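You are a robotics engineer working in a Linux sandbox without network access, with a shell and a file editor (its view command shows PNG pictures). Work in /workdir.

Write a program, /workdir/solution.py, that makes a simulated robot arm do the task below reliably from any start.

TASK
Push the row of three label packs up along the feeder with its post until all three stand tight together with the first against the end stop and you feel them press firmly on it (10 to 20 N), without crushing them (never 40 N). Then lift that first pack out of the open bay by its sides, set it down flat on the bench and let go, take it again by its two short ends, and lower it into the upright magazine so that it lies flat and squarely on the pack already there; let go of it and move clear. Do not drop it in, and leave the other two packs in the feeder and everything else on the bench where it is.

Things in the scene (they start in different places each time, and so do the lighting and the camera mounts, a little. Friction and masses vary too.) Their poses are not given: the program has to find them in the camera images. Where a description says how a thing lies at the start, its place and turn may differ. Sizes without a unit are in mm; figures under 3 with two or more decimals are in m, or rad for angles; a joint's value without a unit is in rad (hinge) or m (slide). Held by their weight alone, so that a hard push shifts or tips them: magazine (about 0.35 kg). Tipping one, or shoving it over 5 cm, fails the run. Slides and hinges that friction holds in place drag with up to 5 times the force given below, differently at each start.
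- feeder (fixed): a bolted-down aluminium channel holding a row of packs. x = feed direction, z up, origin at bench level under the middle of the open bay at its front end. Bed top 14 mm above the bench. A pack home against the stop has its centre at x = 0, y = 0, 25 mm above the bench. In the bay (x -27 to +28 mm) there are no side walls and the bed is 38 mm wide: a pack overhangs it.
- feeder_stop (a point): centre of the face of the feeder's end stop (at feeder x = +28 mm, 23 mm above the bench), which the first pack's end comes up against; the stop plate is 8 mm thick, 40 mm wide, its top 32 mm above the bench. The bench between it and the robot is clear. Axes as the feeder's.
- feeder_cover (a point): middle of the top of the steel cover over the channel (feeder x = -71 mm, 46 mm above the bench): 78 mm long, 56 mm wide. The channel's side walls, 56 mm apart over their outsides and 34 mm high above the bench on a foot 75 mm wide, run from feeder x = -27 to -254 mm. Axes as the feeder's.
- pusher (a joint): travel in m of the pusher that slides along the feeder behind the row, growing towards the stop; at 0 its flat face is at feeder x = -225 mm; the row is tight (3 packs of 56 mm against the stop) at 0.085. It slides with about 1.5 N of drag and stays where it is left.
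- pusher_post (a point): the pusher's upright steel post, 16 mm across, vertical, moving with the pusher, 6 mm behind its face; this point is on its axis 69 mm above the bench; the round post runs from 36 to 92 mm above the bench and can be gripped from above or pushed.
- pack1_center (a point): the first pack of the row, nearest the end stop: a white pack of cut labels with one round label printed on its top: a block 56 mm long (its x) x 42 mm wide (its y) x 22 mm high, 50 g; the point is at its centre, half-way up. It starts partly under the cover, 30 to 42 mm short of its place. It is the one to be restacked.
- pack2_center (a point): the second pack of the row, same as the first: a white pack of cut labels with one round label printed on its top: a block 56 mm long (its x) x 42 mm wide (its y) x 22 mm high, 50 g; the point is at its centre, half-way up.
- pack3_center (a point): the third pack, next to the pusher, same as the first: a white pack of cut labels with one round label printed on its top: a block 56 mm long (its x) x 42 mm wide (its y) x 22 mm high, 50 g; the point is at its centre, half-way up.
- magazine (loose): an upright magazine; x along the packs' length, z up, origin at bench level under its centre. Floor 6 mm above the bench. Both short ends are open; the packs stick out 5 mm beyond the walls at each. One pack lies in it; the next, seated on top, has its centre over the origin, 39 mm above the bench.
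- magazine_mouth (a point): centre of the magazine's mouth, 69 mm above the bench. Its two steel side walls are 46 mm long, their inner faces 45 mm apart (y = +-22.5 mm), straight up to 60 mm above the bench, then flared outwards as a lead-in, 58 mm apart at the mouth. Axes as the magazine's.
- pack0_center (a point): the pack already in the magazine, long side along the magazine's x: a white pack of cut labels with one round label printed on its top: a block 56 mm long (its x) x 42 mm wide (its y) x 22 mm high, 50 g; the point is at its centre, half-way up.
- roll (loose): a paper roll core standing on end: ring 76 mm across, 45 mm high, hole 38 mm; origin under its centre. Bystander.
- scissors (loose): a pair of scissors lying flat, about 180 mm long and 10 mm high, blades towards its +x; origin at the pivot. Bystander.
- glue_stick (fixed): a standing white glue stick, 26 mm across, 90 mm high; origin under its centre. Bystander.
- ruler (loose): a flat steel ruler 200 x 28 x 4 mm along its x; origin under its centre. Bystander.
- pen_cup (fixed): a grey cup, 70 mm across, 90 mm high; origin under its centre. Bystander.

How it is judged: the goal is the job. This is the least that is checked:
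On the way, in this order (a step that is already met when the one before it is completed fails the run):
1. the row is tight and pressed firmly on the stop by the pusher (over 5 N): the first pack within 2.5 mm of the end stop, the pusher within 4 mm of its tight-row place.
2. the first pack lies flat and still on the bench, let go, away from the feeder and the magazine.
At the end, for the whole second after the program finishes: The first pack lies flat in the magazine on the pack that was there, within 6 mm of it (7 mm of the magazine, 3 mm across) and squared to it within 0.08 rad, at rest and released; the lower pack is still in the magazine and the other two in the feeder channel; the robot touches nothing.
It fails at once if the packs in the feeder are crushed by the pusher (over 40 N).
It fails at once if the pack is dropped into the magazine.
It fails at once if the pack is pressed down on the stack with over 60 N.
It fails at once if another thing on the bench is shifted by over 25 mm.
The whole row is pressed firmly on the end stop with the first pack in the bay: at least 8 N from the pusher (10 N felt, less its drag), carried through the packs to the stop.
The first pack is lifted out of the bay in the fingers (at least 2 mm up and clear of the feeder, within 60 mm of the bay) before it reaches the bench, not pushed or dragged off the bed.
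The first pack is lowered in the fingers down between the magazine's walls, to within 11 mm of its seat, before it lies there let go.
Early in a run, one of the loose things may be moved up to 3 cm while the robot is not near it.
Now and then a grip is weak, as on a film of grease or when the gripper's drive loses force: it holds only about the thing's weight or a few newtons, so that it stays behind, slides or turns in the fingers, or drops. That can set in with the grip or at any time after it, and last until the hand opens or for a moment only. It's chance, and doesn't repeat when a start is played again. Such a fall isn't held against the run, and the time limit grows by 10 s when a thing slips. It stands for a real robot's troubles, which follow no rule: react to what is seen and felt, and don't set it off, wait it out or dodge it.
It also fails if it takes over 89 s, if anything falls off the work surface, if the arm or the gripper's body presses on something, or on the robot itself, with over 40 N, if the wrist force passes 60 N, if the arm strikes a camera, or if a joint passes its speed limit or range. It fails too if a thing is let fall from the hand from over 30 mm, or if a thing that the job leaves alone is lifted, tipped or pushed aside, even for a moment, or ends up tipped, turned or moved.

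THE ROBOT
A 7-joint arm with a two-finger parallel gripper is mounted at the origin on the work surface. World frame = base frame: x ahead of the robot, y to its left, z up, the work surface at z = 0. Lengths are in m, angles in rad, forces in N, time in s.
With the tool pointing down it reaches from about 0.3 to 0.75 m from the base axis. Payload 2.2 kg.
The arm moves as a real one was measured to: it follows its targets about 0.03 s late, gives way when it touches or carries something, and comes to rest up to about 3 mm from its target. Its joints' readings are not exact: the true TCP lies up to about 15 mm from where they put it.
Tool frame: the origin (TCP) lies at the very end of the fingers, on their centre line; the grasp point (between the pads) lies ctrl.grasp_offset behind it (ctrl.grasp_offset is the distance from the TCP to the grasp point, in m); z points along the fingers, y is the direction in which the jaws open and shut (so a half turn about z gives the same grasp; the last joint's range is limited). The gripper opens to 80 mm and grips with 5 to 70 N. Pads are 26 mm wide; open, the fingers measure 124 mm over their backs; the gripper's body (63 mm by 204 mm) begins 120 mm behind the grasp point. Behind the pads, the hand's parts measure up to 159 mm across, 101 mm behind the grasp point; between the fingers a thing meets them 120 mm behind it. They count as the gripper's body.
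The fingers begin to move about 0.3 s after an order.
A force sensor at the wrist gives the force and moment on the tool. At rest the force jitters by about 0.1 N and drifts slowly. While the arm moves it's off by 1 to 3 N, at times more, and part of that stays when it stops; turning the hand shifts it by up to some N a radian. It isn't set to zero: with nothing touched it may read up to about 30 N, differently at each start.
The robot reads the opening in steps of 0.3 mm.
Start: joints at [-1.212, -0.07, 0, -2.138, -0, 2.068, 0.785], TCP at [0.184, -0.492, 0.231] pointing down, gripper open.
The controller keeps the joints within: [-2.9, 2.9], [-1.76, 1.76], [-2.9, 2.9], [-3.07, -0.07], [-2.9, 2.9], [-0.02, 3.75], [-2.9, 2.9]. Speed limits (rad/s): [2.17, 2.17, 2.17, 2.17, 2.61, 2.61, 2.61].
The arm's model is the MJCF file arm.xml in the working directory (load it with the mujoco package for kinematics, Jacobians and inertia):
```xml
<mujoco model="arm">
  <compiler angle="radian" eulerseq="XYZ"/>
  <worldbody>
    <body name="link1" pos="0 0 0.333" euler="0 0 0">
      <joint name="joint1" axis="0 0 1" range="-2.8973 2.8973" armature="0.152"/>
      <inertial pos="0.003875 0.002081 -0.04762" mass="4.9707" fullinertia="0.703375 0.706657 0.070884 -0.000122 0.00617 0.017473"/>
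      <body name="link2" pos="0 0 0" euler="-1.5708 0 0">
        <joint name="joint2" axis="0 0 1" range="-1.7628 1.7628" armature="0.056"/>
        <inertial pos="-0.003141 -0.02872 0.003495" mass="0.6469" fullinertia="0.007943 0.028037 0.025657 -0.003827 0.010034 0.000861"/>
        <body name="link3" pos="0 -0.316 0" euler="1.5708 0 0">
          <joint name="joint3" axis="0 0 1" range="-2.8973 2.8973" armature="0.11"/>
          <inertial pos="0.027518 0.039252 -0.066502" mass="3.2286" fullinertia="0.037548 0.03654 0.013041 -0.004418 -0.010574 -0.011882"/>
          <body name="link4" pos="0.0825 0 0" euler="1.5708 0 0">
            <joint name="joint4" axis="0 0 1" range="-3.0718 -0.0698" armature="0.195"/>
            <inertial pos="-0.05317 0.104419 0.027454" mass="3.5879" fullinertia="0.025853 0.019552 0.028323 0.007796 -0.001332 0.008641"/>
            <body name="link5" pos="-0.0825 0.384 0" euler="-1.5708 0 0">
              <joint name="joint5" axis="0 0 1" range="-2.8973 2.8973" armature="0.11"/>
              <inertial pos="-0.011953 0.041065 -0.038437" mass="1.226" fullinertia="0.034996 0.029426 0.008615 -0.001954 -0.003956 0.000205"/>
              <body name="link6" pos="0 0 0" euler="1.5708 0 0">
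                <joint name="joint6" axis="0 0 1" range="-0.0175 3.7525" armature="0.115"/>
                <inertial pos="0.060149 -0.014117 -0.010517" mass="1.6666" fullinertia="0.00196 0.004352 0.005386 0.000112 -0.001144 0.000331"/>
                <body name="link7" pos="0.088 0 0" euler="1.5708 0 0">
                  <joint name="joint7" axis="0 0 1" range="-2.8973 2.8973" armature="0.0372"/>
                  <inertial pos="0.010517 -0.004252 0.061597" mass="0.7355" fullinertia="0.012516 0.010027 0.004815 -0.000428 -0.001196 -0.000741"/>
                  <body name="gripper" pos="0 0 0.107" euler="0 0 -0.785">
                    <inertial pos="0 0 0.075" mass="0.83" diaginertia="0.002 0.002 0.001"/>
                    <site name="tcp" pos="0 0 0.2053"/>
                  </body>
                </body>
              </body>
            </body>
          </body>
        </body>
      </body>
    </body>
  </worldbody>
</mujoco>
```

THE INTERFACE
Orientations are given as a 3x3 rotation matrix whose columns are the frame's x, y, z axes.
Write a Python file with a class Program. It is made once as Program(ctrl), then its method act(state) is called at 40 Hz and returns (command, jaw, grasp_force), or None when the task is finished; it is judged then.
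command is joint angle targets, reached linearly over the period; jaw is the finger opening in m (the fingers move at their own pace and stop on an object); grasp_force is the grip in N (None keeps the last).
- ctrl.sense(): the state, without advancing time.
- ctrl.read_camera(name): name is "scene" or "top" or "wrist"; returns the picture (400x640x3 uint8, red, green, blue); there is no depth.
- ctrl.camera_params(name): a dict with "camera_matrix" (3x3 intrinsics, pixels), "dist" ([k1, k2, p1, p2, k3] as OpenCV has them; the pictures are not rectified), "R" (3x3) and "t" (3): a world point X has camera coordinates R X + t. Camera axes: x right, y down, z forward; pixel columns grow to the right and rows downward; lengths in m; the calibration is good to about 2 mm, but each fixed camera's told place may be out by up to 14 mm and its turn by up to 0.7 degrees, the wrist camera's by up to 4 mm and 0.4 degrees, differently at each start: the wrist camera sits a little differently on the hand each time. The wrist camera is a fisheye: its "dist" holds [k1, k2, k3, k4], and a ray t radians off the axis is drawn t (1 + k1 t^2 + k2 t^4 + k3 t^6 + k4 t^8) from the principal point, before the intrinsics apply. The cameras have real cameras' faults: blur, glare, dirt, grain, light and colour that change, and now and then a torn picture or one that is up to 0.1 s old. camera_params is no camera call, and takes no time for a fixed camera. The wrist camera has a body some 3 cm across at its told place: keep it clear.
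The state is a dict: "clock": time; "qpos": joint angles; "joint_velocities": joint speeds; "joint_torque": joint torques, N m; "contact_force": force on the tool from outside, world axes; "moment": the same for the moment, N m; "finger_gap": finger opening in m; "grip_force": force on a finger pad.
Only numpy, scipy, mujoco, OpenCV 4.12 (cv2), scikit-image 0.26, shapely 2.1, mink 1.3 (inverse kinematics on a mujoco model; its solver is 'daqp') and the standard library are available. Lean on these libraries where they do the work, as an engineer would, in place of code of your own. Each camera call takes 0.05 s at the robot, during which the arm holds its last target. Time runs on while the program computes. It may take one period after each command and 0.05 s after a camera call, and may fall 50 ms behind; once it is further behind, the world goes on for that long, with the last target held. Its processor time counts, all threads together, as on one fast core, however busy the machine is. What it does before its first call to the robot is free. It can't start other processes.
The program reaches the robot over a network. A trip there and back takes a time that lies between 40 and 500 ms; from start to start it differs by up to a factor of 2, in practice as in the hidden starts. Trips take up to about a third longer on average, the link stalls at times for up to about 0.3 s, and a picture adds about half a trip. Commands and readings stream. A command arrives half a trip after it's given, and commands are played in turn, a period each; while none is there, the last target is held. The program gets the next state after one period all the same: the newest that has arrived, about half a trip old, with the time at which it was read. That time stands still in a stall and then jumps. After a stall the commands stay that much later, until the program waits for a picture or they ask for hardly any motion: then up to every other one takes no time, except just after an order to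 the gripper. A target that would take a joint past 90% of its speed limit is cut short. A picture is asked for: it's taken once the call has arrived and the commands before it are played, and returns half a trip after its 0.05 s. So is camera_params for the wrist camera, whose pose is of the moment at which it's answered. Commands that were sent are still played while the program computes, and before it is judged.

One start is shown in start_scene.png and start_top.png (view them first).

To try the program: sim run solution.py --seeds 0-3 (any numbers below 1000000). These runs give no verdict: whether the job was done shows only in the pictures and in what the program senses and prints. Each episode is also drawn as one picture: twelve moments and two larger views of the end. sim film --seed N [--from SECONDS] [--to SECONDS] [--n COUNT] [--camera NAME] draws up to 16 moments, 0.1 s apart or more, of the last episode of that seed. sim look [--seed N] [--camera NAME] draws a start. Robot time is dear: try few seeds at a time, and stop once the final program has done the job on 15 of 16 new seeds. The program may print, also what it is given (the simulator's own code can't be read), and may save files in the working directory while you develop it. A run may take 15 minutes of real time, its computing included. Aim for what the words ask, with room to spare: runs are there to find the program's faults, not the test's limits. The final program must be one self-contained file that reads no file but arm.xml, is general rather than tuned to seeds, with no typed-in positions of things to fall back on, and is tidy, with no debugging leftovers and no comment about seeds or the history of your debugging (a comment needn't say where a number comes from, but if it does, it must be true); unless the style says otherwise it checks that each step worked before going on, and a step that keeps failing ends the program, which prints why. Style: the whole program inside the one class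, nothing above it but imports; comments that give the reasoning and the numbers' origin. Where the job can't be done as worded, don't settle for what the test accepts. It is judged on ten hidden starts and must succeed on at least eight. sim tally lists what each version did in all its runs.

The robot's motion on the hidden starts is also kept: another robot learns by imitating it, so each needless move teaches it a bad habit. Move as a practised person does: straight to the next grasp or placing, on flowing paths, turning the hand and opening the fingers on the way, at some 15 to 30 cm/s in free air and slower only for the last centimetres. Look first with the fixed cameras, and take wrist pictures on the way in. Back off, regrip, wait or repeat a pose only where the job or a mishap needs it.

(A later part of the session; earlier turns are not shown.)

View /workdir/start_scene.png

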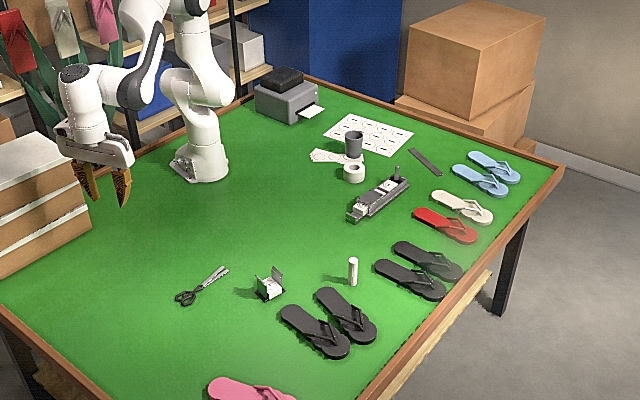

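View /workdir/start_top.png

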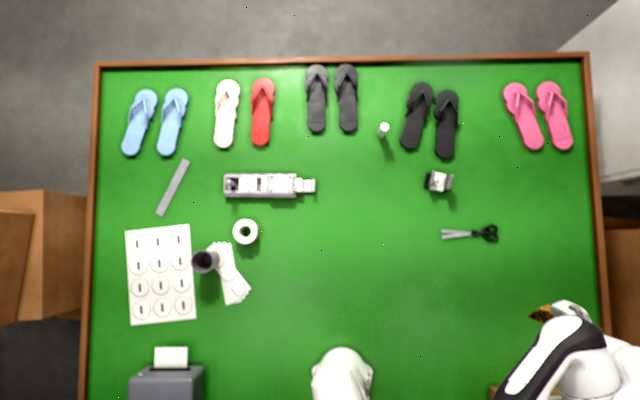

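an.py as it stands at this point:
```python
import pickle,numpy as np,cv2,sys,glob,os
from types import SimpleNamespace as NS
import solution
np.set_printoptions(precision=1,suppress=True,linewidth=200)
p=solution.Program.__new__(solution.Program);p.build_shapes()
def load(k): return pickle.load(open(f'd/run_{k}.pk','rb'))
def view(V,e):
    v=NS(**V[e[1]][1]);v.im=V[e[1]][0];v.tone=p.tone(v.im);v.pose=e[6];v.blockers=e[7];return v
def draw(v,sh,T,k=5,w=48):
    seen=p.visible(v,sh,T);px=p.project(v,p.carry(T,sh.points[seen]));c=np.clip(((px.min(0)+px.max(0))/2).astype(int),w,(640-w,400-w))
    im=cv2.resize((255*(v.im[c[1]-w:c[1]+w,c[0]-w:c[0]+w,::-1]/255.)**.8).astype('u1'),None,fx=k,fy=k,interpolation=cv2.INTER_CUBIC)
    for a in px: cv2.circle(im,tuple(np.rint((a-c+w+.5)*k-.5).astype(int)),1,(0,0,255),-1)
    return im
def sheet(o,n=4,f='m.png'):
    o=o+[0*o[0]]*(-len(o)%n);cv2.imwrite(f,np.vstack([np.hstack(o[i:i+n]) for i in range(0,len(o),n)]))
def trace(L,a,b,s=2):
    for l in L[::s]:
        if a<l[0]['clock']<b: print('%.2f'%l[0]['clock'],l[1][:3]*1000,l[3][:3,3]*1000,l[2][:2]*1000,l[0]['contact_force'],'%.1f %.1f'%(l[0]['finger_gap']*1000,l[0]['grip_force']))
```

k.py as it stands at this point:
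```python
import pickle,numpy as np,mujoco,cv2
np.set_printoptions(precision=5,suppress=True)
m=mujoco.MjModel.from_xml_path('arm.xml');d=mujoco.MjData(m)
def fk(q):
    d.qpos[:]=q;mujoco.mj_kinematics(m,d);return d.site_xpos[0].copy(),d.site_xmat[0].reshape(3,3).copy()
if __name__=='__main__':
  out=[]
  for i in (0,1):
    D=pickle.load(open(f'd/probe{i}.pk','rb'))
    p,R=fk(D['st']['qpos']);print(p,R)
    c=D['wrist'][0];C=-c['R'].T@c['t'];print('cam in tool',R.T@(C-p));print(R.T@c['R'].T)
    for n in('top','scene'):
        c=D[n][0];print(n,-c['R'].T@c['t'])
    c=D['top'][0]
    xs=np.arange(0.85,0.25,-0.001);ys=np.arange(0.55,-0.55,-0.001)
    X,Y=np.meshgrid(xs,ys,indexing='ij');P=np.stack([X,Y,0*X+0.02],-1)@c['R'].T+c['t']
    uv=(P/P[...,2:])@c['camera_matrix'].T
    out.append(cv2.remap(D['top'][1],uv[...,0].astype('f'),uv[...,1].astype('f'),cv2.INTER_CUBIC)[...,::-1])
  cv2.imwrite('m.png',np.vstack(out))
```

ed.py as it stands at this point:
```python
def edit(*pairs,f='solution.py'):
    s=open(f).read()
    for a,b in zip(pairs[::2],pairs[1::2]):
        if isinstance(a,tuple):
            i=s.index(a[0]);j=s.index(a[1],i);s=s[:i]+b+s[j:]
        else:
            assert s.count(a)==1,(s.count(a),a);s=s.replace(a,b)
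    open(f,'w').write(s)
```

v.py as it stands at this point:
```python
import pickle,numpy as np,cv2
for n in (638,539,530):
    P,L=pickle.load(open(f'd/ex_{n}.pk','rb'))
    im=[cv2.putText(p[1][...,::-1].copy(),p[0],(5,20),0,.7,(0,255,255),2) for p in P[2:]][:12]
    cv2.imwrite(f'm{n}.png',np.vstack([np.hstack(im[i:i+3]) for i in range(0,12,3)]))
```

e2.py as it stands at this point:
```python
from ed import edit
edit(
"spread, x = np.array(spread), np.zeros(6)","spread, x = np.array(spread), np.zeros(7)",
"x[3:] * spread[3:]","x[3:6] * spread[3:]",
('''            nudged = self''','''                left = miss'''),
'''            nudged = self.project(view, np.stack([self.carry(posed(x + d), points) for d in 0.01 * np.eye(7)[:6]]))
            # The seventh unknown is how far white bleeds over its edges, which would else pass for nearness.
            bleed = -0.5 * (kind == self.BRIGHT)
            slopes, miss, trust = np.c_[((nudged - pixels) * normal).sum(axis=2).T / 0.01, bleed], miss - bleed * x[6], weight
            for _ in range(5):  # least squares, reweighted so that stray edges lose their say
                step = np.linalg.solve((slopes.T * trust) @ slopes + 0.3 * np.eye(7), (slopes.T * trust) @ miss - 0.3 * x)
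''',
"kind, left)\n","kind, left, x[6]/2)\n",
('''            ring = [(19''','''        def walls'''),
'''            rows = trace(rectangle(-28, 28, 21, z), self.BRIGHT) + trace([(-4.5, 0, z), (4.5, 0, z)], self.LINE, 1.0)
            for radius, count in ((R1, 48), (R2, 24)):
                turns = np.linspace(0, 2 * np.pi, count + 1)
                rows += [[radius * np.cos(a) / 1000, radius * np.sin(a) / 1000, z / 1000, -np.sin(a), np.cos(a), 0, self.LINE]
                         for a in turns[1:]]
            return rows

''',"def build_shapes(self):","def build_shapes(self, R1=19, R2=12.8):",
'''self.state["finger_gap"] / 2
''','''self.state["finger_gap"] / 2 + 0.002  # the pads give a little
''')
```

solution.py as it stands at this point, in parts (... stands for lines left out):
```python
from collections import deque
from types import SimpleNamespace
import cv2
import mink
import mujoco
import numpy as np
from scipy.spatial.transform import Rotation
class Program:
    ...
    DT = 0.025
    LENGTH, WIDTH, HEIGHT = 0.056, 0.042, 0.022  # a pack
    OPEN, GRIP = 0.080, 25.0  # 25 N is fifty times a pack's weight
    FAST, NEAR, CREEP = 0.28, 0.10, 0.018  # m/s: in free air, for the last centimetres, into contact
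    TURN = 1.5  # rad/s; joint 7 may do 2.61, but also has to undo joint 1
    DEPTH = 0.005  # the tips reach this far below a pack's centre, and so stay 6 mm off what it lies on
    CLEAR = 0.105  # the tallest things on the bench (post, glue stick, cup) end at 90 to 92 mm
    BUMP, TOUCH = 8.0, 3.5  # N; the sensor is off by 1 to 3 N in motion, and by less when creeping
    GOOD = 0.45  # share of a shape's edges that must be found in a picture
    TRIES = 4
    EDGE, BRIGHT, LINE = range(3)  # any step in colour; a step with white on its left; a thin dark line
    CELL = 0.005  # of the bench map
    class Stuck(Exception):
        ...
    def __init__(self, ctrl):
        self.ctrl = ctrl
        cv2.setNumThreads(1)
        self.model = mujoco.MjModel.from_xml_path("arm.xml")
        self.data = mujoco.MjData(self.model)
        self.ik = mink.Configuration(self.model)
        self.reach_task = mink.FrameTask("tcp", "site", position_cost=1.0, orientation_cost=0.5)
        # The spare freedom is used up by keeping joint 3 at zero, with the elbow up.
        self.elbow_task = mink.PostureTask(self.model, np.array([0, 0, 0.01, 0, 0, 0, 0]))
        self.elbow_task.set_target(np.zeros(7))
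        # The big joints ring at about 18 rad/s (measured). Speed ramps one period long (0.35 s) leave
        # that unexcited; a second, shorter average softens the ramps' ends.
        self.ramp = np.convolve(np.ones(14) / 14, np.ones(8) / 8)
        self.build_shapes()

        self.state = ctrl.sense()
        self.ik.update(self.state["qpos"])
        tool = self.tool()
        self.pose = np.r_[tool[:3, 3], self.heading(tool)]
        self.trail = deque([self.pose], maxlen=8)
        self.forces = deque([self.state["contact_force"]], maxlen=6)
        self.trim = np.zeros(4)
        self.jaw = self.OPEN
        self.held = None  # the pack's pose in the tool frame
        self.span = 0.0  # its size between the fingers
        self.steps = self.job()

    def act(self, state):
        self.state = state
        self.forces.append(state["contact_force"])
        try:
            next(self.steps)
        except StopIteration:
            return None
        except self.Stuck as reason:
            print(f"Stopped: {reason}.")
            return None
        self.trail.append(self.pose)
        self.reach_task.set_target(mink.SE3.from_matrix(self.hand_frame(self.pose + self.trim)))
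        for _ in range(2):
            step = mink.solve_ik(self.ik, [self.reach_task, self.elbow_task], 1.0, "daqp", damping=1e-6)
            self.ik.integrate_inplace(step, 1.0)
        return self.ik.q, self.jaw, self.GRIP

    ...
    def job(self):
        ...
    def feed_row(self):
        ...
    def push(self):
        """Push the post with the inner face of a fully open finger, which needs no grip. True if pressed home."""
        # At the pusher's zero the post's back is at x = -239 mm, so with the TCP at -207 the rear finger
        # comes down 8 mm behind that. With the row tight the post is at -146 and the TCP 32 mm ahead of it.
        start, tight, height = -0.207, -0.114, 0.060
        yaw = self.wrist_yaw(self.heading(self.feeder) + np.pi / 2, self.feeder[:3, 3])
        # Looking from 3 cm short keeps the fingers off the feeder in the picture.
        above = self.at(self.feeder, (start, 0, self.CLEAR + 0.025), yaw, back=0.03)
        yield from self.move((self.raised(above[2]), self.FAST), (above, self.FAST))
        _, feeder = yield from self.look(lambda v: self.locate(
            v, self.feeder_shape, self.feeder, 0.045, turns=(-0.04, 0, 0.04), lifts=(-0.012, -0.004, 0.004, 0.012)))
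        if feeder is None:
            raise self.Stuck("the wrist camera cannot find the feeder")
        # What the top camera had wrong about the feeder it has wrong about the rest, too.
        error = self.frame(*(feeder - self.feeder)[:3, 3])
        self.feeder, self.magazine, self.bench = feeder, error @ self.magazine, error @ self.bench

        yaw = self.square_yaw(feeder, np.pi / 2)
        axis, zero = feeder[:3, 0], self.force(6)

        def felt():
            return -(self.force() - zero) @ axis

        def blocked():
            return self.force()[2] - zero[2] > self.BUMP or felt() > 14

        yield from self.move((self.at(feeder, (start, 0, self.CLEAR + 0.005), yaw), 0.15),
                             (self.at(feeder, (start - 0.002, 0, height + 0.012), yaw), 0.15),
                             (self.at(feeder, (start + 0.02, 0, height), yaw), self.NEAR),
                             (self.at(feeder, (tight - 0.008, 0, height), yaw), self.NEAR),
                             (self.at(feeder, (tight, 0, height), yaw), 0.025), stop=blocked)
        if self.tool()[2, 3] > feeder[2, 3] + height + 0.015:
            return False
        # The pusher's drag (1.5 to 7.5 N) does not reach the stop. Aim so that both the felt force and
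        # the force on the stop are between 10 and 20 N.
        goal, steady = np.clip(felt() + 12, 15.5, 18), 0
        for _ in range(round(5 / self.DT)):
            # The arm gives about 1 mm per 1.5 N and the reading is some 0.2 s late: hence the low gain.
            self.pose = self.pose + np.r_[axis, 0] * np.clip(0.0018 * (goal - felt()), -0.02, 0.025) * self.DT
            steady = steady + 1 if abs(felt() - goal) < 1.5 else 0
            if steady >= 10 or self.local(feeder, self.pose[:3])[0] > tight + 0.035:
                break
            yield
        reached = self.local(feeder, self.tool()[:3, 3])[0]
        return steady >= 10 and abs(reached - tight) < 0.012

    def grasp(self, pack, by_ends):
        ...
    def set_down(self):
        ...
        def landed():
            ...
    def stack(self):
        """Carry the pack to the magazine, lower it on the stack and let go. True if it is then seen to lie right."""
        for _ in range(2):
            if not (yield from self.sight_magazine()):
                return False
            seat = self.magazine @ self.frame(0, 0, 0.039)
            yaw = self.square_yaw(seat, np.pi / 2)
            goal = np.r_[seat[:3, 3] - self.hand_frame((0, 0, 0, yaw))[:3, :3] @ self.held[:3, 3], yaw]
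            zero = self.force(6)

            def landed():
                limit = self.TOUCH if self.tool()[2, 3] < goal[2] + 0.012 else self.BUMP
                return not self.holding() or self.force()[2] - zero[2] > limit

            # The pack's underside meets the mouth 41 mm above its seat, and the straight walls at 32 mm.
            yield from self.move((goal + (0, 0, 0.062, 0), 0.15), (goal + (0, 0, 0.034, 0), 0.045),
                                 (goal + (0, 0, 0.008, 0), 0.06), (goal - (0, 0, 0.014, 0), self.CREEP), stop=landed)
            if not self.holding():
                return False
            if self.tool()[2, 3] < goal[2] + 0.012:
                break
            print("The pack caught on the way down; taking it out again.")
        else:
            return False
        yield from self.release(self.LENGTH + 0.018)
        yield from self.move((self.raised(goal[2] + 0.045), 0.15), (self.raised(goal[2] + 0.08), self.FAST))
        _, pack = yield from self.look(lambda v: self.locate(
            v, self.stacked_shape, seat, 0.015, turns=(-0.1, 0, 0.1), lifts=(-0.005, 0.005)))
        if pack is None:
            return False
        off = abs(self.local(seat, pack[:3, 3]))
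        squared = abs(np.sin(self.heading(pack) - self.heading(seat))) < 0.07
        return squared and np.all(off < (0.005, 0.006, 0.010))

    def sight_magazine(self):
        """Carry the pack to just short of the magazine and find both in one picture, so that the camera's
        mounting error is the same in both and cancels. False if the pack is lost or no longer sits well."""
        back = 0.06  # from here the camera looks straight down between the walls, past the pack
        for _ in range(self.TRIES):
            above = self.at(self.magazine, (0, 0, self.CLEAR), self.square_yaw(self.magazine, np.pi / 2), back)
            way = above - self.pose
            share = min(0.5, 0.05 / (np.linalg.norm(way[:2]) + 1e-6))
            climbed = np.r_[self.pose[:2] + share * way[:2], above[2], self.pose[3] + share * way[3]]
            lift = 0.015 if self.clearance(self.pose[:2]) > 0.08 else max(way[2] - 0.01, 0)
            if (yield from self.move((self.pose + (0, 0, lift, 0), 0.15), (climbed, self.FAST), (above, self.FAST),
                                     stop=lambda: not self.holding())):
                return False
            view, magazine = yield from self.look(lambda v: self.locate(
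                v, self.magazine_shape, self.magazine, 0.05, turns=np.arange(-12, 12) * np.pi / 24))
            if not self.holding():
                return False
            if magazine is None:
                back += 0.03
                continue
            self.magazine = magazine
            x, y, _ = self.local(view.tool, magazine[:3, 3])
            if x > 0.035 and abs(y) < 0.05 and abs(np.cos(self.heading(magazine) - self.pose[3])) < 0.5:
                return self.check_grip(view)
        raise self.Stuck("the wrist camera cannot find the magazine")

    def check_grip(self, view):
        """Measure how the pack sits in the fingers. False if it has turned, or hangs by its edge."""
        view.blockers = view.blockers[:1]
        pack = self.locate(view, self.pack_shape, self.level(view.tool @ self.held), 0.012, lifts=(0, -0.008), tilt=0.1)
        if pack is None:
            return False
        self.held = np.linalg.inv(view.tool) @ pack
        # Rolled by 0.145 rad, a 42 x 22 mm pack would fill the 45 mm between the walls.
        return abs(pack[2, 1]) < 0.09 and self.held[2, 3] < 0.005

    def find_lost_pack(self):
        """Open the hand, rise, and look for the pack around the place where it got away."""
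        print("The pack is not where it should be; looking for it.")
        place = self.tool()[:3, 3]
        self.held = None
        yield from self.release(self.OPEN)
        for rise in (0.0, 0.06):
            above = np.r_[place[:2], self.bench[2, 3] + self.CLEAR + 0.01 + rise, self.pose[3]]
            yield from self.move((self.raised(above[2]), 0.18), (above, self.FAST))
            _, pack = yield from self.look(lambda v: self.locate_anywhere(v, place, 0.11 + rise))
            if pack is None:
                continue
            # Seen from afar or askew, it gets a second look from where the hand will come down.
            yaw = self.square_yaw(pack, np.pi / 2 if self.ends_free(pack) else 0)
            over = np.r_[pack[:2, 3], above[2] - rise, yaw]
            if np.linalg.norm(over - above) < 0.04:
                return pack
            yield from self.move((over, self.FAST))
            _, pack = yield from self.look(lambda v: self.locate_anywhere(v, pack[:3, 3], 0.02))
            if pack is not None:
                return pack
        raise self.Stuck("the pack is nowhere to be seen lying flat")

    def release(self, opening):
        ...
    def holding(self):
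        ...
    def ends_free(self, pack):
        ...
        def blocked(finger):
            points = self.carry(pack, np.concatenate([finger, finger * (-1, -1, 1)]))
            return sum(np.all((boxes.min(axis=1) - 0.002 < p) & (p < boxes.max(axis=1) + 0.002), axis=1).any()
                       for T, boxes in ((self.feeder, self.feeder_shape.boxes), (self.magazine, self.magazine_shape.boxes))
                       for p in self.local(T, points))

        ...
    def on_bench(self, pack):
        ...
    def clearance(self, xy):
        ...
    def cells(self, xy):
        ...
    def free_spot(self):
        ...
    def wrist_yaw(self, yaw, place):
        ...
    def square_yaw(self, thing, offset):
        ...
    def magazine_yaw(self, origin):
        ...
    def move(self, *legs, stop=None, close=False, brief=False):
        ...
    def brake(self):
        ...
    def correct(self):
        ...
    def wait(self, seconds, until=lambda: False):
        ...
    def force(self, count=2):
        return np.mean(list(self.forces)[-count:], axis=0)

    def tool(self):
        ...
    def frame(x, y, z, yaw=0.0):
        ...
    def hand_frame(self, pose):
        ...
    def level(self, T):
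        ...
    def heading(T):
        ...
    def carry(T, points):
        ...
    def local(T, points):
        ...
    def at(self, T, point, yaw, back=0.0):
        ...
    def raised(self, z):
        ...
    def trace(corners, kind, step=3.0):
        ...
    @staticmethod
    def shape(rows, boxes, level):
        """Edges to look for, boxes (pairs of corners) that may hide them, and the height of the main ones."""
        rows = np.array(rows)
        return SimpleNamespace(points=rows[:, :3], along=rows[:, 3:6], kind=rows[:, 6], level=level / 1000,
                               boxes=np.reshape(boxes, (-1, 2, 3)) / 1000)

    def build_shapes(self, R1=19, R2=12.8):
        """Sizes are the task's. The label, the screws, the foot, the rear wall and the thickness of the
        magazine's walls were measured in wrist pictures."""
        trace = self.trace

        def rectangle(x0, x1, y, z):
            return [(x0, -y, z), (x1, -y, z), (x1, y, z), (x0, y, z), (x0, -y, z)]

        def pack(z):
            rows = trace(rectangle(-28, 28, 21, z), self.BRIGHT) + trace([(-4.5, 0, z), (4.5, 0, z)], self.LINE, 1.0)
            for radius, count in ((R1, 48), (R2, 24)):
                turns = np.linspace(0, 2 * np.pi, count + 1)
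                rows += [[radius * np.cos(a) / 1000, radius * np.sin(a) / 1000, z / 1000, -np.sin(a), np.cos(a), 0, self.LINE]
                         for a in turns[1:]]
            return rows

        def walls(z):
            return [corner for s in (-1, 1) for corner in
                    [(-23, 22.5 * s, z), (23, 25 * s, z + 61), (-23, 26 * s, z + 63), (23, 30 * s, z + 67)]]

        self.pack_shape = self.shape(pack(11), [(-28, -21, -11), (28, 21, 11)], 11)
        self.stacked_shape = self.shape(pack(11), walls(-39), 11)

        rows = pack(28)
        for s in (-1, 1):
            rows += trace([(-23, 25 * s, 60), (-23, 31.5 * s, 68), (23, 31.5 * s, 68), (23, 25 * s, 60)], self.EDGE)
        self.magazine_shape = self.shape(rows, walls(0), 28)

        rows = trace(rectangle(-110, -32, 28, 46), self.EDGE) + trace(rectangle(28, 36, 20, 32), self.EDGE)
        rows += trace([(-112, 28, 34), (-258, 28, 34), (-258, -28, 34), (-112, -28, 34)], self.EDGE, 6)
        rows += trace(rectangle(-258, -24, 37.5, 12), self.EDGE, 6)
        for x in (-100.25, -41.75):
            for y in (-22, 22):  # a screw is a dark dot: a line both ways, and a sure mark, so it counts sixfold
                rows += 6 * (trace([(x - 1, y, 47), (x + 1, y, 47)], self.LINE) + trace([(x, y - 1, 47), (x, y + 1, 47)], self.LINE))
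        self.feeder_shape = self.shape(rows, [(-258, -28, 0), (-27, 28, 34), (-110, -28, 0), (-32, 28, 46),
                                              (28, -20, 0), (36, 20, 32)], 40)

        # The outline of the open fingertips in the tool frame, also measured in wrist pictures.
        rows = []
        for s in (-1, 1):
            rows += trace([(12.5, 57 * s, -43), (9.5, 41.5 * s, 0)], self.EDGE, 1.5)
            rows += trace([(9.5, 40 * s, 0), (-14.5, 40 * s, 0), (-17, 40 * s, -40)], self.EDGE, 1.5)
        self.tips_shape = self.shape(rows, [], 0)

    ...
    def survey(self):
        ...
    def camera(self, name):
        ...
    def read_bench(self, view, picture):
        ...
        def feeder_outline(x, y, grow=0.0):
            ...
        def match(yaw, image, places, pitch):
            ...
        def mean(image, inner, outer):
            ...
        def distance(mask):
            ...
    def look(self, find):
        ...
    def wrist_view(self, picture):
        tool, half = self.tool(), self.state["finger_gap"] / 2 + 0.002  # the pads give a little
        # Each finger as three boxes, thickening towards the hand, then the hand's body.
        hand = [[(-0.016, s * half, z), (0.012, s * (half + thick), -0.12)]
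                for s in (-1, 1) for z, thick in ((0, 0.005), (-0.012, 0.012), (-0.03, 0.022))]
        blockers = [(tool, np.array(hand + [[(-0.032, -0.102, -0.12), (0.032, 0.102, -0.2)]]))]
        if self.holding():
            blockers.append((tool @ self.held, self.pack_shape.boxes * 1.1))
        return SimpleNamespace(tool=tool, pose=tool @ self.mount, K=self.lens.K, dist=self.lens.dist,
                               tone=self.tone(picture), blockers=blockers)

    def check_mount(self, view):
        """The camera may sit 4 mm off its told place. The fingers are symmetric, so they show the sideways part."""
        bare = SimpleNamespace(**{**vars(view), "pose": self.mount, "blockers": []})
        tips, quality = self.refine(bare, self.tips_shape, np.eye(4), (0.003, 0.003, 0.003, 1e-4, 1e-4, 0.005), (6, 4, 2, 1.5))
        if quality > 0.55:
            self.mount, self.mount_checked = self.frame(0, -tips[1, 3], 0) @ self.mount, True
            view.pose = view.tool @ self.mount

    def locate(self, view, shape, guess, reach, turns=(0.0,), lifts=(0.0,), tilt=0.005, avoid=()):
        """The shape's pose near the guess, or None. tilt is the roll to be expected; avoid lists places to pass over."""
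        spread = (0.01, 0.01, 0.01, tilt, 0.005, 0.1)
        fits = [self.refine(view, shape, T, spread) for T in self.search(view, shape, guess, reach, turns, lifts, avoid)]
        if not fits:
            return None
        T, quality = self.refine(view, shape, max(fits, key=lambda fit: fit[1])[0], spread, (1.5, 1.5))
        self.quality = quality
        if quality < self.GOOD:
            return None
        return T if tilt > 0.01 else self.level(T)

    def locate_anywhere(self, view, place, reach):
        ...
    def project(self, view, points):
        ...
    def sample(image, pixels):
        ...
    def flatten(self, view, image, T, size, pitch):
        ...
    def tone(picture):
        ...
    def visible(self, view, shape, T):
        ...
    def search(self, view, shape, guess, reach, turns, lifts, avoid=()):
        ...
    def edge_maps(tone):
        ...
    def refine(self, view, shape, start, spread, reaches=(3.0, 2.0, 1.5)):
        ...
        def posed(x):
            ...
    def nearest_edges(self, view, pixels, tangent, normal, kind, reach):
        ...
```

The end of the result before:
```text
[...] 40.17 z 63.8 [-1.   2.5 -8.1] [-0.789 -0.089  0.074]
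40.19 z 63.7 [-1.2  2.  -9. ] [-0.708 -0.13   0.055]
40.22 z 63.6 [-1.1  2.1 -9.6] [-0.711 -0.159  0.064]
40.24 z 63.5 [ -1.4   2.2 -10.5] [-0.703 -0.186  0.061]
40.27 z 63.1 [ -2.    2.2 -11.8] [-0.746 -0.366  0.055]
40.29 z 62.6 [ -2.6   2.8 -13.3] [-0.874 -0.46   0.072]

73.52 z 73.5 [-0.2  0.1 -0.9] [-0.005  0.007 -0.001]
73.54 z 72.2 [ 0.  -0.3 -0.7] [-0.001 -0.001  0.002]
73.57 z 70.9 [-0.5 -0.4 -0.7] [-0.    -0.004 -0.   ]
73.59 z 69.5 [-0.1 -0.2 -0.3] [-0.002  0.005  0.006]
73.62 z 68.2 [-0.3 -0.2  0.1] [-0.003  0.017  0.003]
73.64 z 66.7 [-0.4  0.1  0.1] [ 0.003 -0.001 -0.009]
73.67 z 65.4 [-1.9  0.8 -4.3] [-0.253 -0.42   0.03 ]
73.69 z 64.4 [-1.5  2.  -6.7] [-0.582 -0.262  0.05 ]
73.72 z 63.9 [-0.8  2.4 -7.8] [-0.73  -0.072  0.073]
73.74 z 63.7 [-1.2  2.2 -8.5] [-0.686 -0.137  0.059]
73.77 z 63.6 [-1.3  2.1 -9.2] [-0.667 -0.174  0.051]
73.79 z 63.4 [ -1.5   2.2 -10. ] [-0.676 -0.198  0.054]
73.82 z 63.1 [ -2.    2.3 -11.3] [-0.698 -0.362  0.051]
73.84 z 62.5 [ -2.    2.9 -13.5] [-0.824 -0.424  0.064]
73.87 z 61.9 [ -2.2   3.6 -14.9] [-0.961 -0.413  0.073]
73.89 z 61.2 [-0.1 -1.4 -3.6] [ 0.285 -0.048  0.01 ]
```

```bash
cd /workdir; cat > t8.py <<'E'
from an import *
from k import fk
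p.build_shapes(18.8,12.8)
S=[]
for k in(399935,418215):
    L,V,E=load(k);S+=[(k,view(V,e),e[5]) for e in E[1:] if e[0]=='magazine_shape'][:4]
for n,M in{638:(.461,-.175,.2),539:(.674,-.203,-.12),530:(.615,-.263,-.4)}.items():
    P,L=pickle.load(open(f'd/ex_{n}.pk','rb'))
    c=P[2][4];C=np.eye(4);C[:3,:3]=c['R'];C[:3,3]=c['t'];x,R=fk(P[2][3]['qpos']);T=np.eye(4);T[:3,:3]=R;T[:3,3]=x;HE=np.linalg.inv(C@T)
    for pic in P:
      if pic[0] in('mag0','mag','mag2'):
        x,R=fk(pic[3]['qpos']);T=np.eye(4);T[:3,:3]=R;T[:3,3]=x
        v=NS(pose=T@HE,tool=T,K=pic[4]['camera_matrix'],dist=np.array(pic[4]['dist']),tone=p.tone(pic[1]),blockers=[],im=pic[1])
        S.append((n,v,p.locate(v,p.magazine_shape,p.frame(M[0],M[1],0,M[2]),.02)))
m=p.magazine_shape
def sub(I):return NS(**{**vars(m),'points':m.points[I],'along':m.along[I],'kind':m.kind[I]})
W,K=sub(m.kind==0),sub(m.kind!=0);o=[]
for n,v,T in S:
    T,q=p.refine(v,K,T,(.01,.01,.01,.001,.001,.1));Tw,qw=p.refine(v,W,T,(.002,.002,.005,.001,.001,.03))
    print(n,T[:3,3]*1000,'%.2f walls %.2f'%(q,qw),p.local(T,Tw[:3,3])*1000,'%.1f'%np.degrees(p.heading(Tw)-p.heading(T)),'eye',p.local(T,v.pose[:3,3])*1000)
    o.append(draw(v,m,T,6,40))
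sheet(o[:12])
E
python t8.py
```

View /workdir/m.png

```text
399935 [ 460.49585 -174.70497   -2.45009] 0.80 walls 0.69 [0.1954  0.1017  5.80118] -0.2 eye [ 13.3335  -14.71691 289.63237]
418215 [ 675.34761 -200.87614   -2.54071] 0.64 walls 0.83 [-0.26047 -0.2058   6.3453 ] 0.2 eye [  9.05137 -29.81293 287.90293]
418215 [ 675.11132 -200.65171   -1.88245] 0.76 walls 0.93 [-0.06094  0.04559  5.152  ] -0.6 eye [ 20.76923 -23.07048 292.8525 ]
418215 [ 675.25566 -201.07842   -2.2228 ] 0.70 walls 0.93 [-0.01209  0.02811  5.38166] 0.1 eye [ 20.97116 -22.81229 292.53152]
418215 [ 675.87792 -201.80846   -1.44933] 0.66 walls 0.83 [-0.24995 -0.11655  3.55976] 0.1 eye [ 20.2483  -22.26301 292.18322]
638 [ 464.43163 -174.38507   -2.3183 ] 0.70 walls 0.35 [-0.30843 -1.91646 12.15546] -0.9 eye [ -5.29097 -14.34459 307.16214]
638 [ 463.1579  -174.34316   -1.35158] 0.78 walls 0.60 [ 0.1878  -1.13437 10.53598] 0.3 eye [ -3.22014 -15.09935 281.36992]
638 [ 457.78658 -175.75618   -2.81557] 0.81 walls 0.69 [0.97741 0.53045 9.01774] 0.7 eye [ 42.77992  19.19816 286.77668]
539 [ 673.92727 -200.30416   -5.31256] 0.72 walls 0.89 [ 0.49472 -0.52833 -4.08525] -0.6 eye [ 31.75135 -38.53316 309.59387]
539 [ 673.05179 -200.08116   -2.85418] 0.81 walls 0.93 [ 0.49996 -0.20523 -4.68122] -0.8 eye [ 31.81776 -39.24014 283.45377]
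539 [ 670.55509 -206.27902   -4.24673] 0.84 walls 0.89 [1.03296 0.89097 9.02311] 0.7 eye [ 61.43606  13.54584 288.19751]
530 [ 615.1064  -261.54853   -6.58097] 0.70 walls 0.87 [-0.83202 -0.42895 -2.5869 ] -1.0 eye [ 32.15309 -38.43157 310.53373]
530 [ 614.2518  -261.5232    -1.45195] 0.64 walls 0.90 [-0.50718 -0.16571 -4.54666] -0.0 eye [ 32.31649 -38.33514 282.02952]
530 [ 611.83064 -263.73606   -7.71852] 0.72 walls 0.84 [-0.16966 -0.97449 -0.46334] -0.9 eye [ 48.22399  16.10459 291.5098 ]
```

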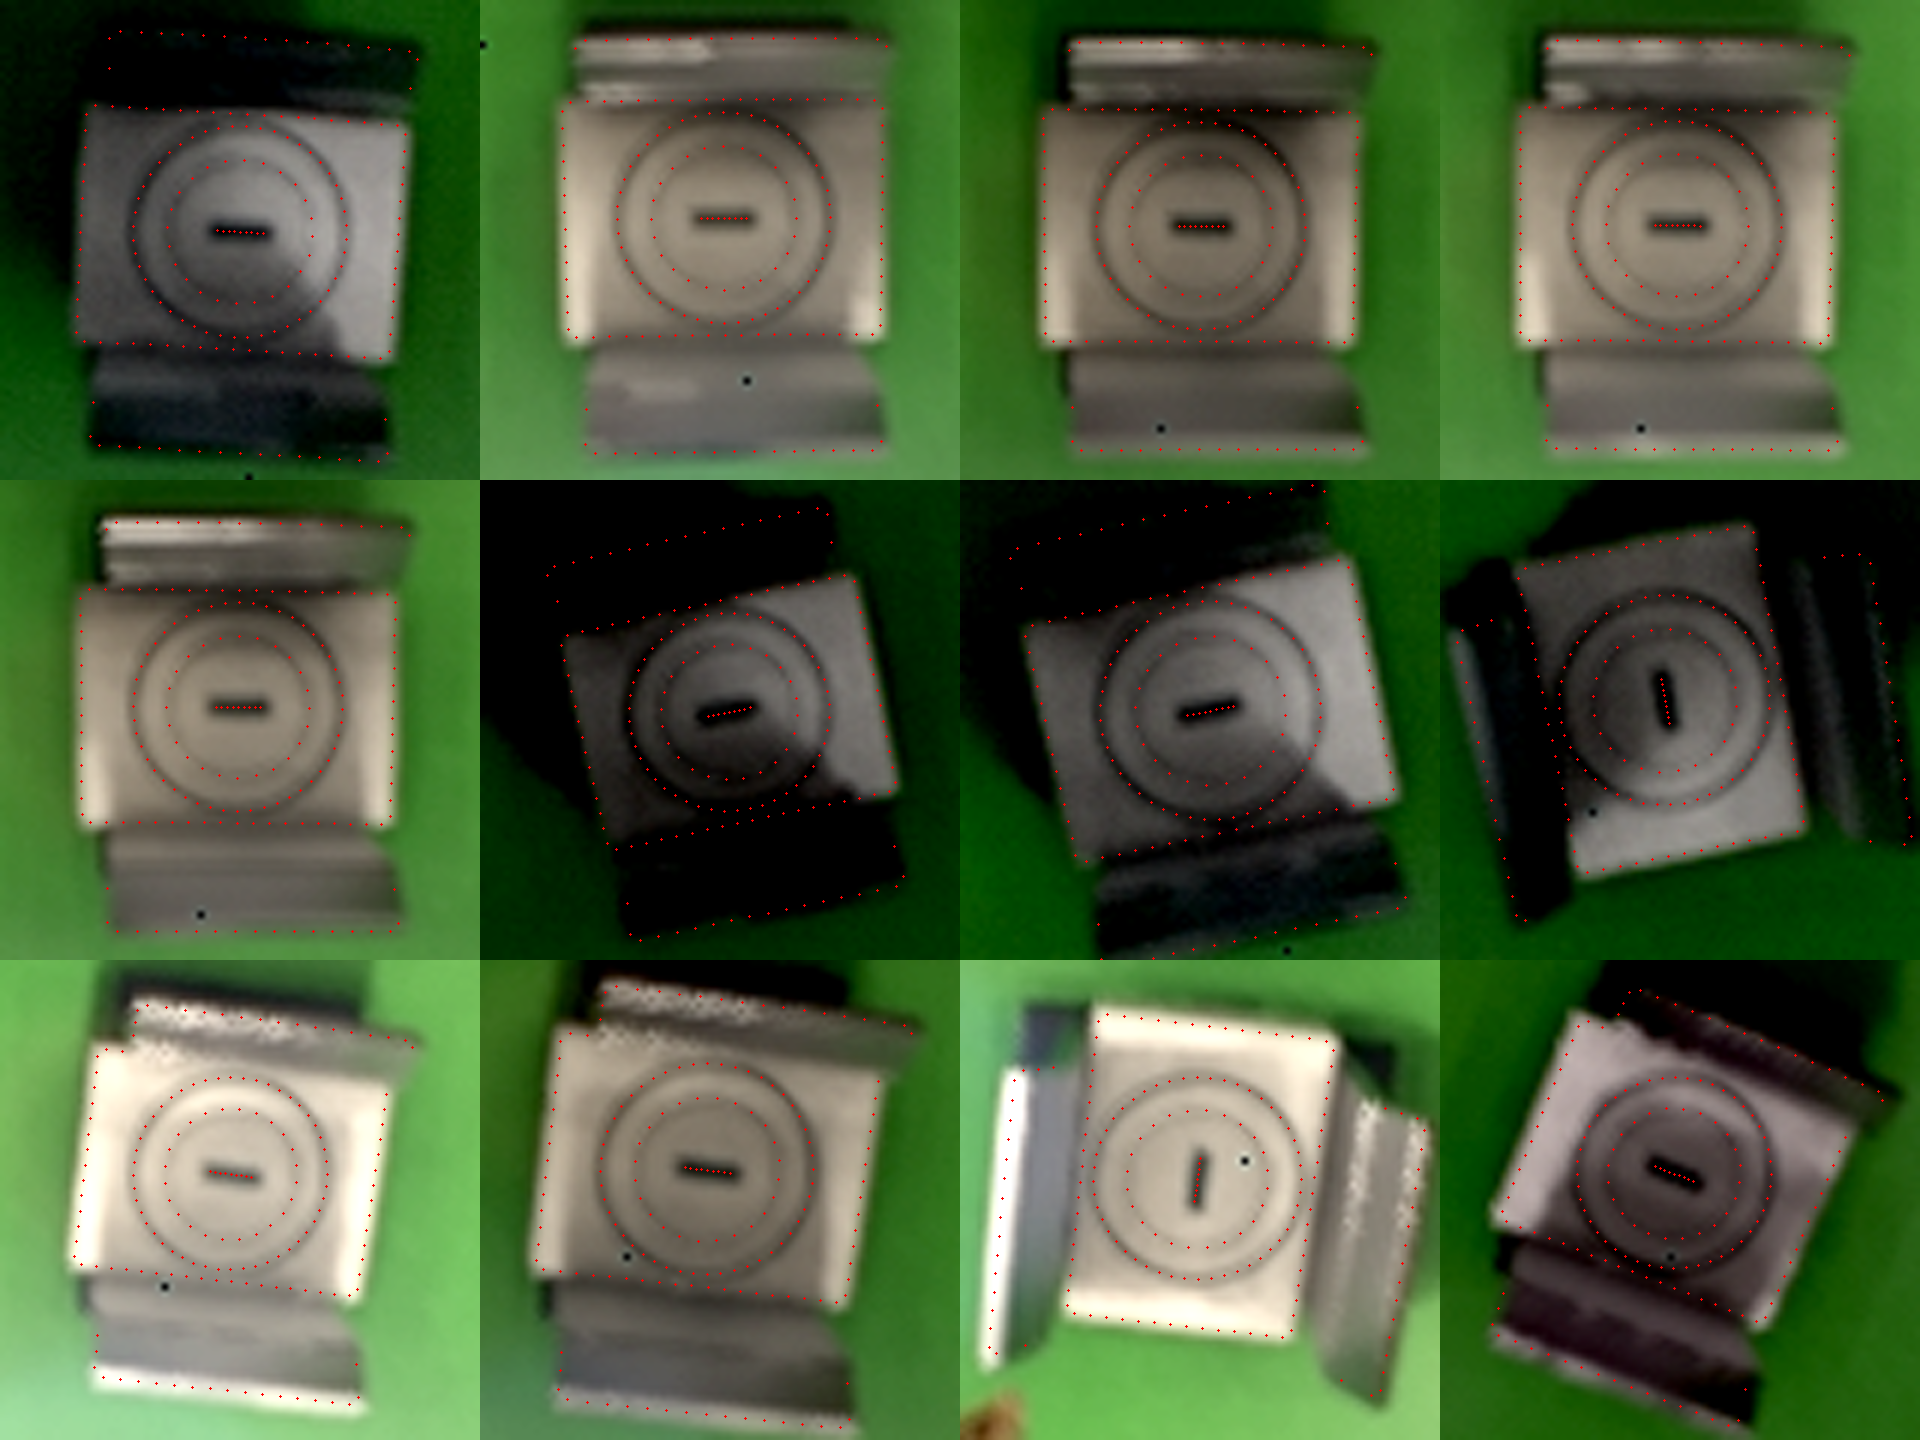

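```bash
cd /workdir; cat > e3.py <<'E'
from ed import edit
edit(
"def build_shapes(self, R1=19, R2=12.8):","def build_shapes(self):","((R1, 48), (R2, 24))","((18.5, 48), (12.6, 24))",
"(-23, 31.5 * s, 68), (23, 31.5 * s, 68)","(-23, 32 * s, 68), (23, 32 * s, 68)",
'''[(12.5, 57 * s, -43), (9.5, 41.5 * s, 0)]''','''[(15, 56.5 * s, -43), (12, 41.5 * s, 0)]''',
'''[(9.5, 40 * s, 0), (-14.5, 40 * s, 0), (-17, 40 * s, -40)]''','''[(12, 40 * s, 0), (-12, 40 * s, 0), (-14.5, 40 * s, -40)]''',
"[(-0.016, s * half, z), (0.012, s","[(-0.014, s * half, z), (0.014, s",
("    def check_mount","    def locate("),
'''    def check_mount(self, view):
        """The camera may sit 4 mm off its told place: shift it so that the open fingertips appear where they are."""
        bare = SimpleNamespace(**{**vars(view), "pose": self.mount, "blockers": []})
        fits = [self.refine(bare, self.tips_shape, self.frame(x, y, 0), (0.003, 0.003, 0.0005, 1e-4, 1e-4, 0.003), (4, 2, 1.5))
                for x in (-0.003, 0.003) for y in (-0.002, 0.002)]
        tips, quality = max(fits, key=lambda fit: fit[1])
        if quality > 0.55:
            self.mount, self.mount_checked = self.frame(*-tips[:3, 3]) @ self.mount, True
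            view.pose = view.tool @ self.mount

''',
("        def blocked():","        # The pusher's drag"),
'''        def blocked():
            descending = self.tool()[2, 3] > feeder[2, 3] + height + 0.01
            return descending and self.force()[2] - zero[2] > self.BUMP or felt() > 14

        yield from self.move((self.at(feeder, (start, 0, self.CLEAR + 0.005), yaw), 0.15),
                             (self.at(feeder, (start, 0, height), yaw), 0.15),
                             (self.at(feeder, (start + 0.012, 0, height), yaw), 0.06),
                             (self.at(feeder, (tight - 0.004, 0, height), yaw), self.NEAR),
                             (self.at(feeder, (tight + 0.003, 0, height), yaw), 0.03), stop=blocked)
        if self.tool()[2, 3] > feeder[2, 3] + height + 0.012:
            return False
''',
"start, tight, height = -0.207,","start, tight, height = -0.209,","with the TCP at -207 the rear finger","with the TCP at -209 the rear finger","comes down 8 mm","comes down 10 mm",
"1 mm per 1.5 N and","1 mm per N and","0.0018 * (goal","0.0026 * (goal","steady >= 10 or","steady >= 8 or","return steady >= 10","return steady >= 8",
("        for _ in range(2):\n            if not (yield from self.sight","        yield from self.release(self.LENGTH"),
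'''        if not (yield from self.sight_magazine()):
            return False
        seat = self.magazine @ self.frame(0, 0, 0.039)
        if not (yield from self.lower_into(seat)):
            return False
        top = self.pose[2]
''',
"self.raised(goal[2] + 0.045), 0.15), (self.raised(goal[2] + 0.08)","self.raised(top + 0.045), 0.15), (self.raised(top + 0.08)",
'''    def sight_magazine(self):''',
'''    def lower_into(self, seat):
        """Lower the held pack between the walls. True once it rests on the stack.

        There is 1.5 mm of play to each side, and paper grips the steel lead-in too well to slide down
        it. So if an edge touches, the pack is lifted a little and moved away from that side.
        """
        yaw = self.square_yaw(seat, np.pi / 2)
        axes = self.hand_frame((0, 0, 0, yaw))[:3, :3]
        goal = np.r_[seat[:3, 3] - axes @ self.held[:3, 3], yaw]
        zero = np.mean(self.wrenches, axis=0)

        def touching():
            return not self.holding() or self.tool()[2, 3] < goal[2] + 0.05 and self.force()[2] - zero[2] > self.TOUCH

        # The pack's underside meets the mouth 41 mm above its seat, and the straight walls at 32 mm.
        entry = [(goal + (0, 0, 0.060, 0), 0.15), (goal + (0, 0, 0.040, 0), 0.05)]
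        for _ in range(6):
            yield from self.move(*entry, (goal + (0, 0, 0.028, 0), 0.03), (goal + (0, 0, 0.008, 0), 0.06),
                                 (goal - (0, 0, 0.014, 0), self.CREEP), stop=touching)
            if not self.holding() or self.tool()[2, 3] < goal[2] + 0.012:
                return self.holding()
            yield from self.wait(0.15)
            force, moment = np.reshape(np.mean(self.wrenches, axis=0) - zero, (2, 3)) @ axes
            # The moment is taken about a point some 0.32 m above the pack's underside (measured); what
            # the sideways force leaves unexplained of it tells on which side the upward force acts.
            side = np.sign(moment[1] - 0.32 * force[0])
            goal[:3] -= 0.0013 * side * axes[:, 0]
            entry = [(np.r_[goal[:2], self.tool()[2, 3] + 0.004, yaw], 0.04)]
        print("The pack keeps catching on the magazine; taking it out again.")
        return False

    def sight_magazine(self):''',
'''self.forces = deque([self.state["contact_force"]], maxlen=6)''','''self.wrenches = deque(maxlen=6)''',
'''self.forces.append(state["contact_force"])''','''self.wrenches.append(np.r_[state["contact_force"], state["moment"]])''',
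"np.mean(list(self.forces)[-count:], axis=0)","np.mean(list(self.wrenches)[-count:], axis=0)[:3]",
('''        pack = self.locate(view, self.pack_shape, self.level(view.tool''','''    def find_lost_pack'''),
'''        pack = self.locate(view, self.pack_shape, self.level(view.tool @ self.held), 0.012, lifts=(0, -0.008), tilt=0.1)
        if pack is None:
            return False
        # Rolled by 0.145 rad, a 42 x 22 mm pack would fill the 45 mm between the walls.
        flat = abs(pack[2, 1]) < 0.09
        if flat:  # taken as level, it is placed more exactly
            pack, _ = self.refine(view, self.pack_shape, self.level(pack), (0.003, 0.003, 0.003, 0.005, 0.005, 0.02), (1.5, 1.5))
        self.held = np.linalg.inv(view.tool) @ pack
        return flat and self.held[2, 3] < 0.005

''')
edit("(s.mount-m)[1,3].round(4)","(s.mount-m)[:3,3]*1000",
"    def stack(s):","""    def lower_into(s,seat):
        s.say('held',s.held[:3,3]*1000,'goal z %.1f'%((seat[2,3]+s.held[2,3])*1000)); return s.phase('lower',super().lower_into(seat))
    def wait(s,t,*a):
        if t==.15: s.say('CATCH',s.tool()[:3,3]*1000)
        return super().wait(t,*a)
    def stack(s):""","st['clock']>85","st['clock']>60",f='wrap.txt')
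E
python e3.py; cat > t9.py <<'E'
from an import *
for k in(399935,418215):
    L,V,E=load(k);m0=None
    for im,d,st in V[:5]:
        v=NS(**d);v.tone=p.tone(im)
        if m0 is None:m0=np.linalg.inv(v.tool)@v.pose
        if st['finger_gap']<.079:continue
        p.mount=m0.copy();p.mount_checked=0;p.check_mount(v);print(k,p.mount_checked,(p.mount-m0)[:3,3]*1000,p.last[1].mean().round(2))
E
python t9.py;  cat solution.py wrap.txt > dev.py; sim run dev.py --seeds 2-4
```

```text
399935 True [ 1.3  3.  -0.6] 0.19
399935 True [ 2.   2.9 -1.1] 0.23
399935 True [ 1.2  2.9 -0.2] 0.31
418215 True [ 2.7 -0.2 -1.4] 0.25
418215 True [ 3.8 -0.4 -1.1] 0.5
418215 True [ 3.  -0.4 -1.3] 0.5
418215 True [ 2.7 -0.4 -0.6] 0.67
seed 2: ran (24.73 s, 0.31 s of it while the program computed)
  peaks (forces smoothed over 0.04 s; joint_speed as a share of its limit): {'wrist_N': 17.27, 'joint_speed': 0.65}
  printed:
    4.2 mount True [ 2.7 -0.2 -1.4]
    4.2 feeder_shape 0.84 [526.9  51.6  -3.2] -101.4 d [ -4.9 -14.1  -3.2] roll 0.00 cpu 0.10
    7.3 == push True Fmax [ 6.2 16.3  2.1] [-1.8 -2.2 -5.9] gap 80.3 grip 8
    9.7 pack_shape 0.83 [531.9  49.4  25.5] -101.3 d [1.1 5.3 3.7] roll 0.00 cpu 0.02
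    9.7 feeder_shape 0.6 [532.6  50.4   2.9] -101.4 d [-1.1  0.5  2.4] roll 0.00 cpu 0.02
    11.2 == grasp True Fmax [0.7 1.2 1.9] [-2.1 -1.5 -0.8] gap 40.0 grip 25
    13.2 release at [534.8 -89.8   5.9] bench z 0.5 mag z 0.5 [ 0.1  0.  -5.5]
    15.7 pack_shape 0.91 [535.6 -87.6  12.4] -144.5 d [-1.8 -1.3  1. ] roll 0.00 cpu 0.03
    15.7 == set_down T Fmax [3.6 2.4 7.5] [-2.5 -2.5 -4.2] gap 79.9 grip 0
    17.0 == grasp True Fmax [0.7 0.3 1. ] [-0.9 -0.8 -1. ] gap 53.9 grip 26
    18.6 magazine_shape 0.7 [ 675.1 -204.1    1.8] -6.7 d [8.5 3.9 1.3] roll 0.00 cpu 0.08
    18.6 pack_shape 0.8 [ 674.3 -145.8  108.5] 172.5 d [ 0.4 -1.1 -1.3] roll -0.03 cpu 0.02
    18.6 held [-0.8  0.4 -4.4] goal z 36.4
    21.5 == lower True Fmax [-0.1  2.8  1.8] [-1.7 -2.2 -1.6] gap 53.9 grip 25
    21.5 release at [ 675.3 -204.9   31.5] bench z 0.5 mag z 1.8 [-0.8  0.4 -4.4]
    23.4 stacked_shape 0.66 [ 676.  -204.5   41.3] -6.8 d [ 0.9 -0.4  0.5] roll 0.00 cpu 0.04
    23.4 == stack True Fmax [ 2.2  1.6 10.2] [-4.  -3.4 -3.8] gap 74.1 grip 0
    The pack lies on the stack.
    23.4 saved 418215
seed 3: ran (24.33 s, 0.38 s of it while the program computed)
  peaks (forces smoothed over 0.04 s; joint_speed as a share of its limit): {'wrist_N': 18.41, 'joint_speed': 0.66}
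  printed:
    4.0 mount True [ 0.   0.1 -1.1]
    4.0 feeder_shape 0.82 [530.2   6.9  -3.4] -87.3 d [-20.3   0.4  -3.4] roll 0.00 cpu 0.11
    7.3 == push True Fmax [ 1.2 18.1  2. ] [-3.8 -1.8 -3.5] gap 80.3 grip 9
    9.7 pack_shape 0.82 [533.5   6.   27.6] -87.3 d [1.  3.2 6. ] roll 0.00 cpu 0.02
    9.7 feeder_shape 0.76 [533.9   6.5   2.6] -87.3 d [-0.5  0.5 -0.1] roll 0.00 cpu 0.02
    11.2 == grasp True Fmax [0.7 1.5 0.8] [-2.4 -1.1 -1.1] gap 40.0 grip 25
    13.4 release at [ 492.4 -132.2    7.9] bench z 2.6 mag z 2.6 [ 0.2  0.  -5.5]
    15.9 pack_shape 0.82 [ 493.2 -129.7   12.3] -144.6 d [-1.9 -1.6 -1.2] roll 0.00 cpu 0.04
    15.9 == set_down T Fmax [ 3.1  3.4 10. ] [-3.6 -0.7 -6.8] gap 79.9 grip 0
    17.2 == grasp True Fmax [0.4 0.4 1.8] [-1.5 -0.6 -0.5] gap 53.9 grip 26
    18.9 magazine_shape 0.79 [ 616.  -262.5    1.4] -22.2 d [ 7.   1.5 -1.3] roll 0.00 cpu 0.08
    18.9 pack_shape 0.8 [ 632.7 -204.8  112. ] 157.4 d [ 0.1 -0.5  0.3] roll -0.03 cpu 0.02
    18.9 held [-0.2  0.1 -6.2] goal z 34.2
    21.3 == lower True Fmax [1.3 0.9 1. ] [-1.4 -1.8 -0.7] gap 53.9 grip 25
    21.3 release at [ 616.1 -262.8   35.5] bench z 2.6 mag z 1.4 [-0.2  0.1 -6.2]
    23.0 stacked_shape 0.7 [ 617.2 -263.3   43.3] -22.5 d [ 1.5 -0.3  2.9] roll 0.00 cpu 0.03
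    23.0 == stack True Fmax [3.2 2.4 5.6] [-2.3 -2.7 -2.9] gap 74.1 grip 0
    The pack lies on the stack.
    23.0 saved 431365
seed 4: ran (25.24 s, 0.38 s of it while the program computed)
  peaks (forces smoothed over 0.04 s; joint_speed as a share of its limit): {'wrist_N': 18.6, 'joint_speed': 0.64}
  printed:
    4.5 mount True [-1.5  1.1 -1.6]
    4.5 feeder_shape 0.77 [569.   90.   -2.4] -101.5 d [-12.8   6.8  -2.4] roll 0.00 cpu 0.11
    8.0 == push True Fmax [ 9.9 15.1  1.9] [-1.1 -2.7 -5.7] gap 80.3 grip 9
    10.4 pack_shape 0.84 [572.6  84.6  22.2] -101.5 d [ 4.6  4.6 -0.4] roll 0.00 cpu 0.02
    10.4 feeder_shape 0.66 [572.6  85.7  -0.5] -101.5 d [-1.1 -0.2  2.3] roll 0.00 cpu 0.02
    11.9 == grasp True Fmax [1.1 0.8 3.2] [-3.8 -0.6 -0.7] gap 40.0 grip 25
    13.9 release at [561.8 -51.5   2.6] bench z -2.8 mag z -2.8 [-0.1  0.  -5.5]
    16.4 pack_shape 0.79 [561.8 -48.7   9.8] -136.8 d [-1.9 -2.   1.7] roll 0.00 cpu 0.03
    16.4 == set_down T Fmax [3.  2.8 6.5] [-4.9 -4.5 -5.3] gap 79.9 grip 0
    17.7 == grasp True Fmax [1.3 0.9 1.8] [-0.9 -0.5 -0.5] gap 53.9 grip 26
    19.4 magazine_shape 0.78 [ 546.9 -278.4    2.6] 9.7 d [  6.8 -14.    5.3] roll 0.00 cpu 0.08
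    19.4 pack_shape 0.68 [ 528.9 -204.3  104.9] -171.8 d [ 1.4 -1.  -1.8] roll 0.01 cpu 0.02
    19.4 held [-1.4  1.5 -3.2] goal z 38.3
    22.2 == lower True Fmax [1.2 2.  2.6] [-0.9 -0.9 -0.3] gap 53.9 grip 25
    22.2 release at [ 548.7 -279.6   32.6] bench z -2.8 mag z 2.6 [-1.4  1.5 -3.2]
    23.9 stacked_shape 0.83 [ 548.7 -279.3   38.3] 10.5 d [ 1.6 -1.3 -3.3] roll 0.00 cpu 0.03
    23.9 == stack True Fmax [1.7 3.2 5.2] [-3.7 -1.5 -3.9] gap 74.1 grip 0
    The pack lies on the stack.
    23.9 saved 404124
seed 2 drawn, picture: /workdir/pics/film_10_2.png
seed 3 drawn, picture: /workdir/pics/film_10_3.png
seed 4 drawn, picture: /workdir/pics/film_10_4.png
3 run
```

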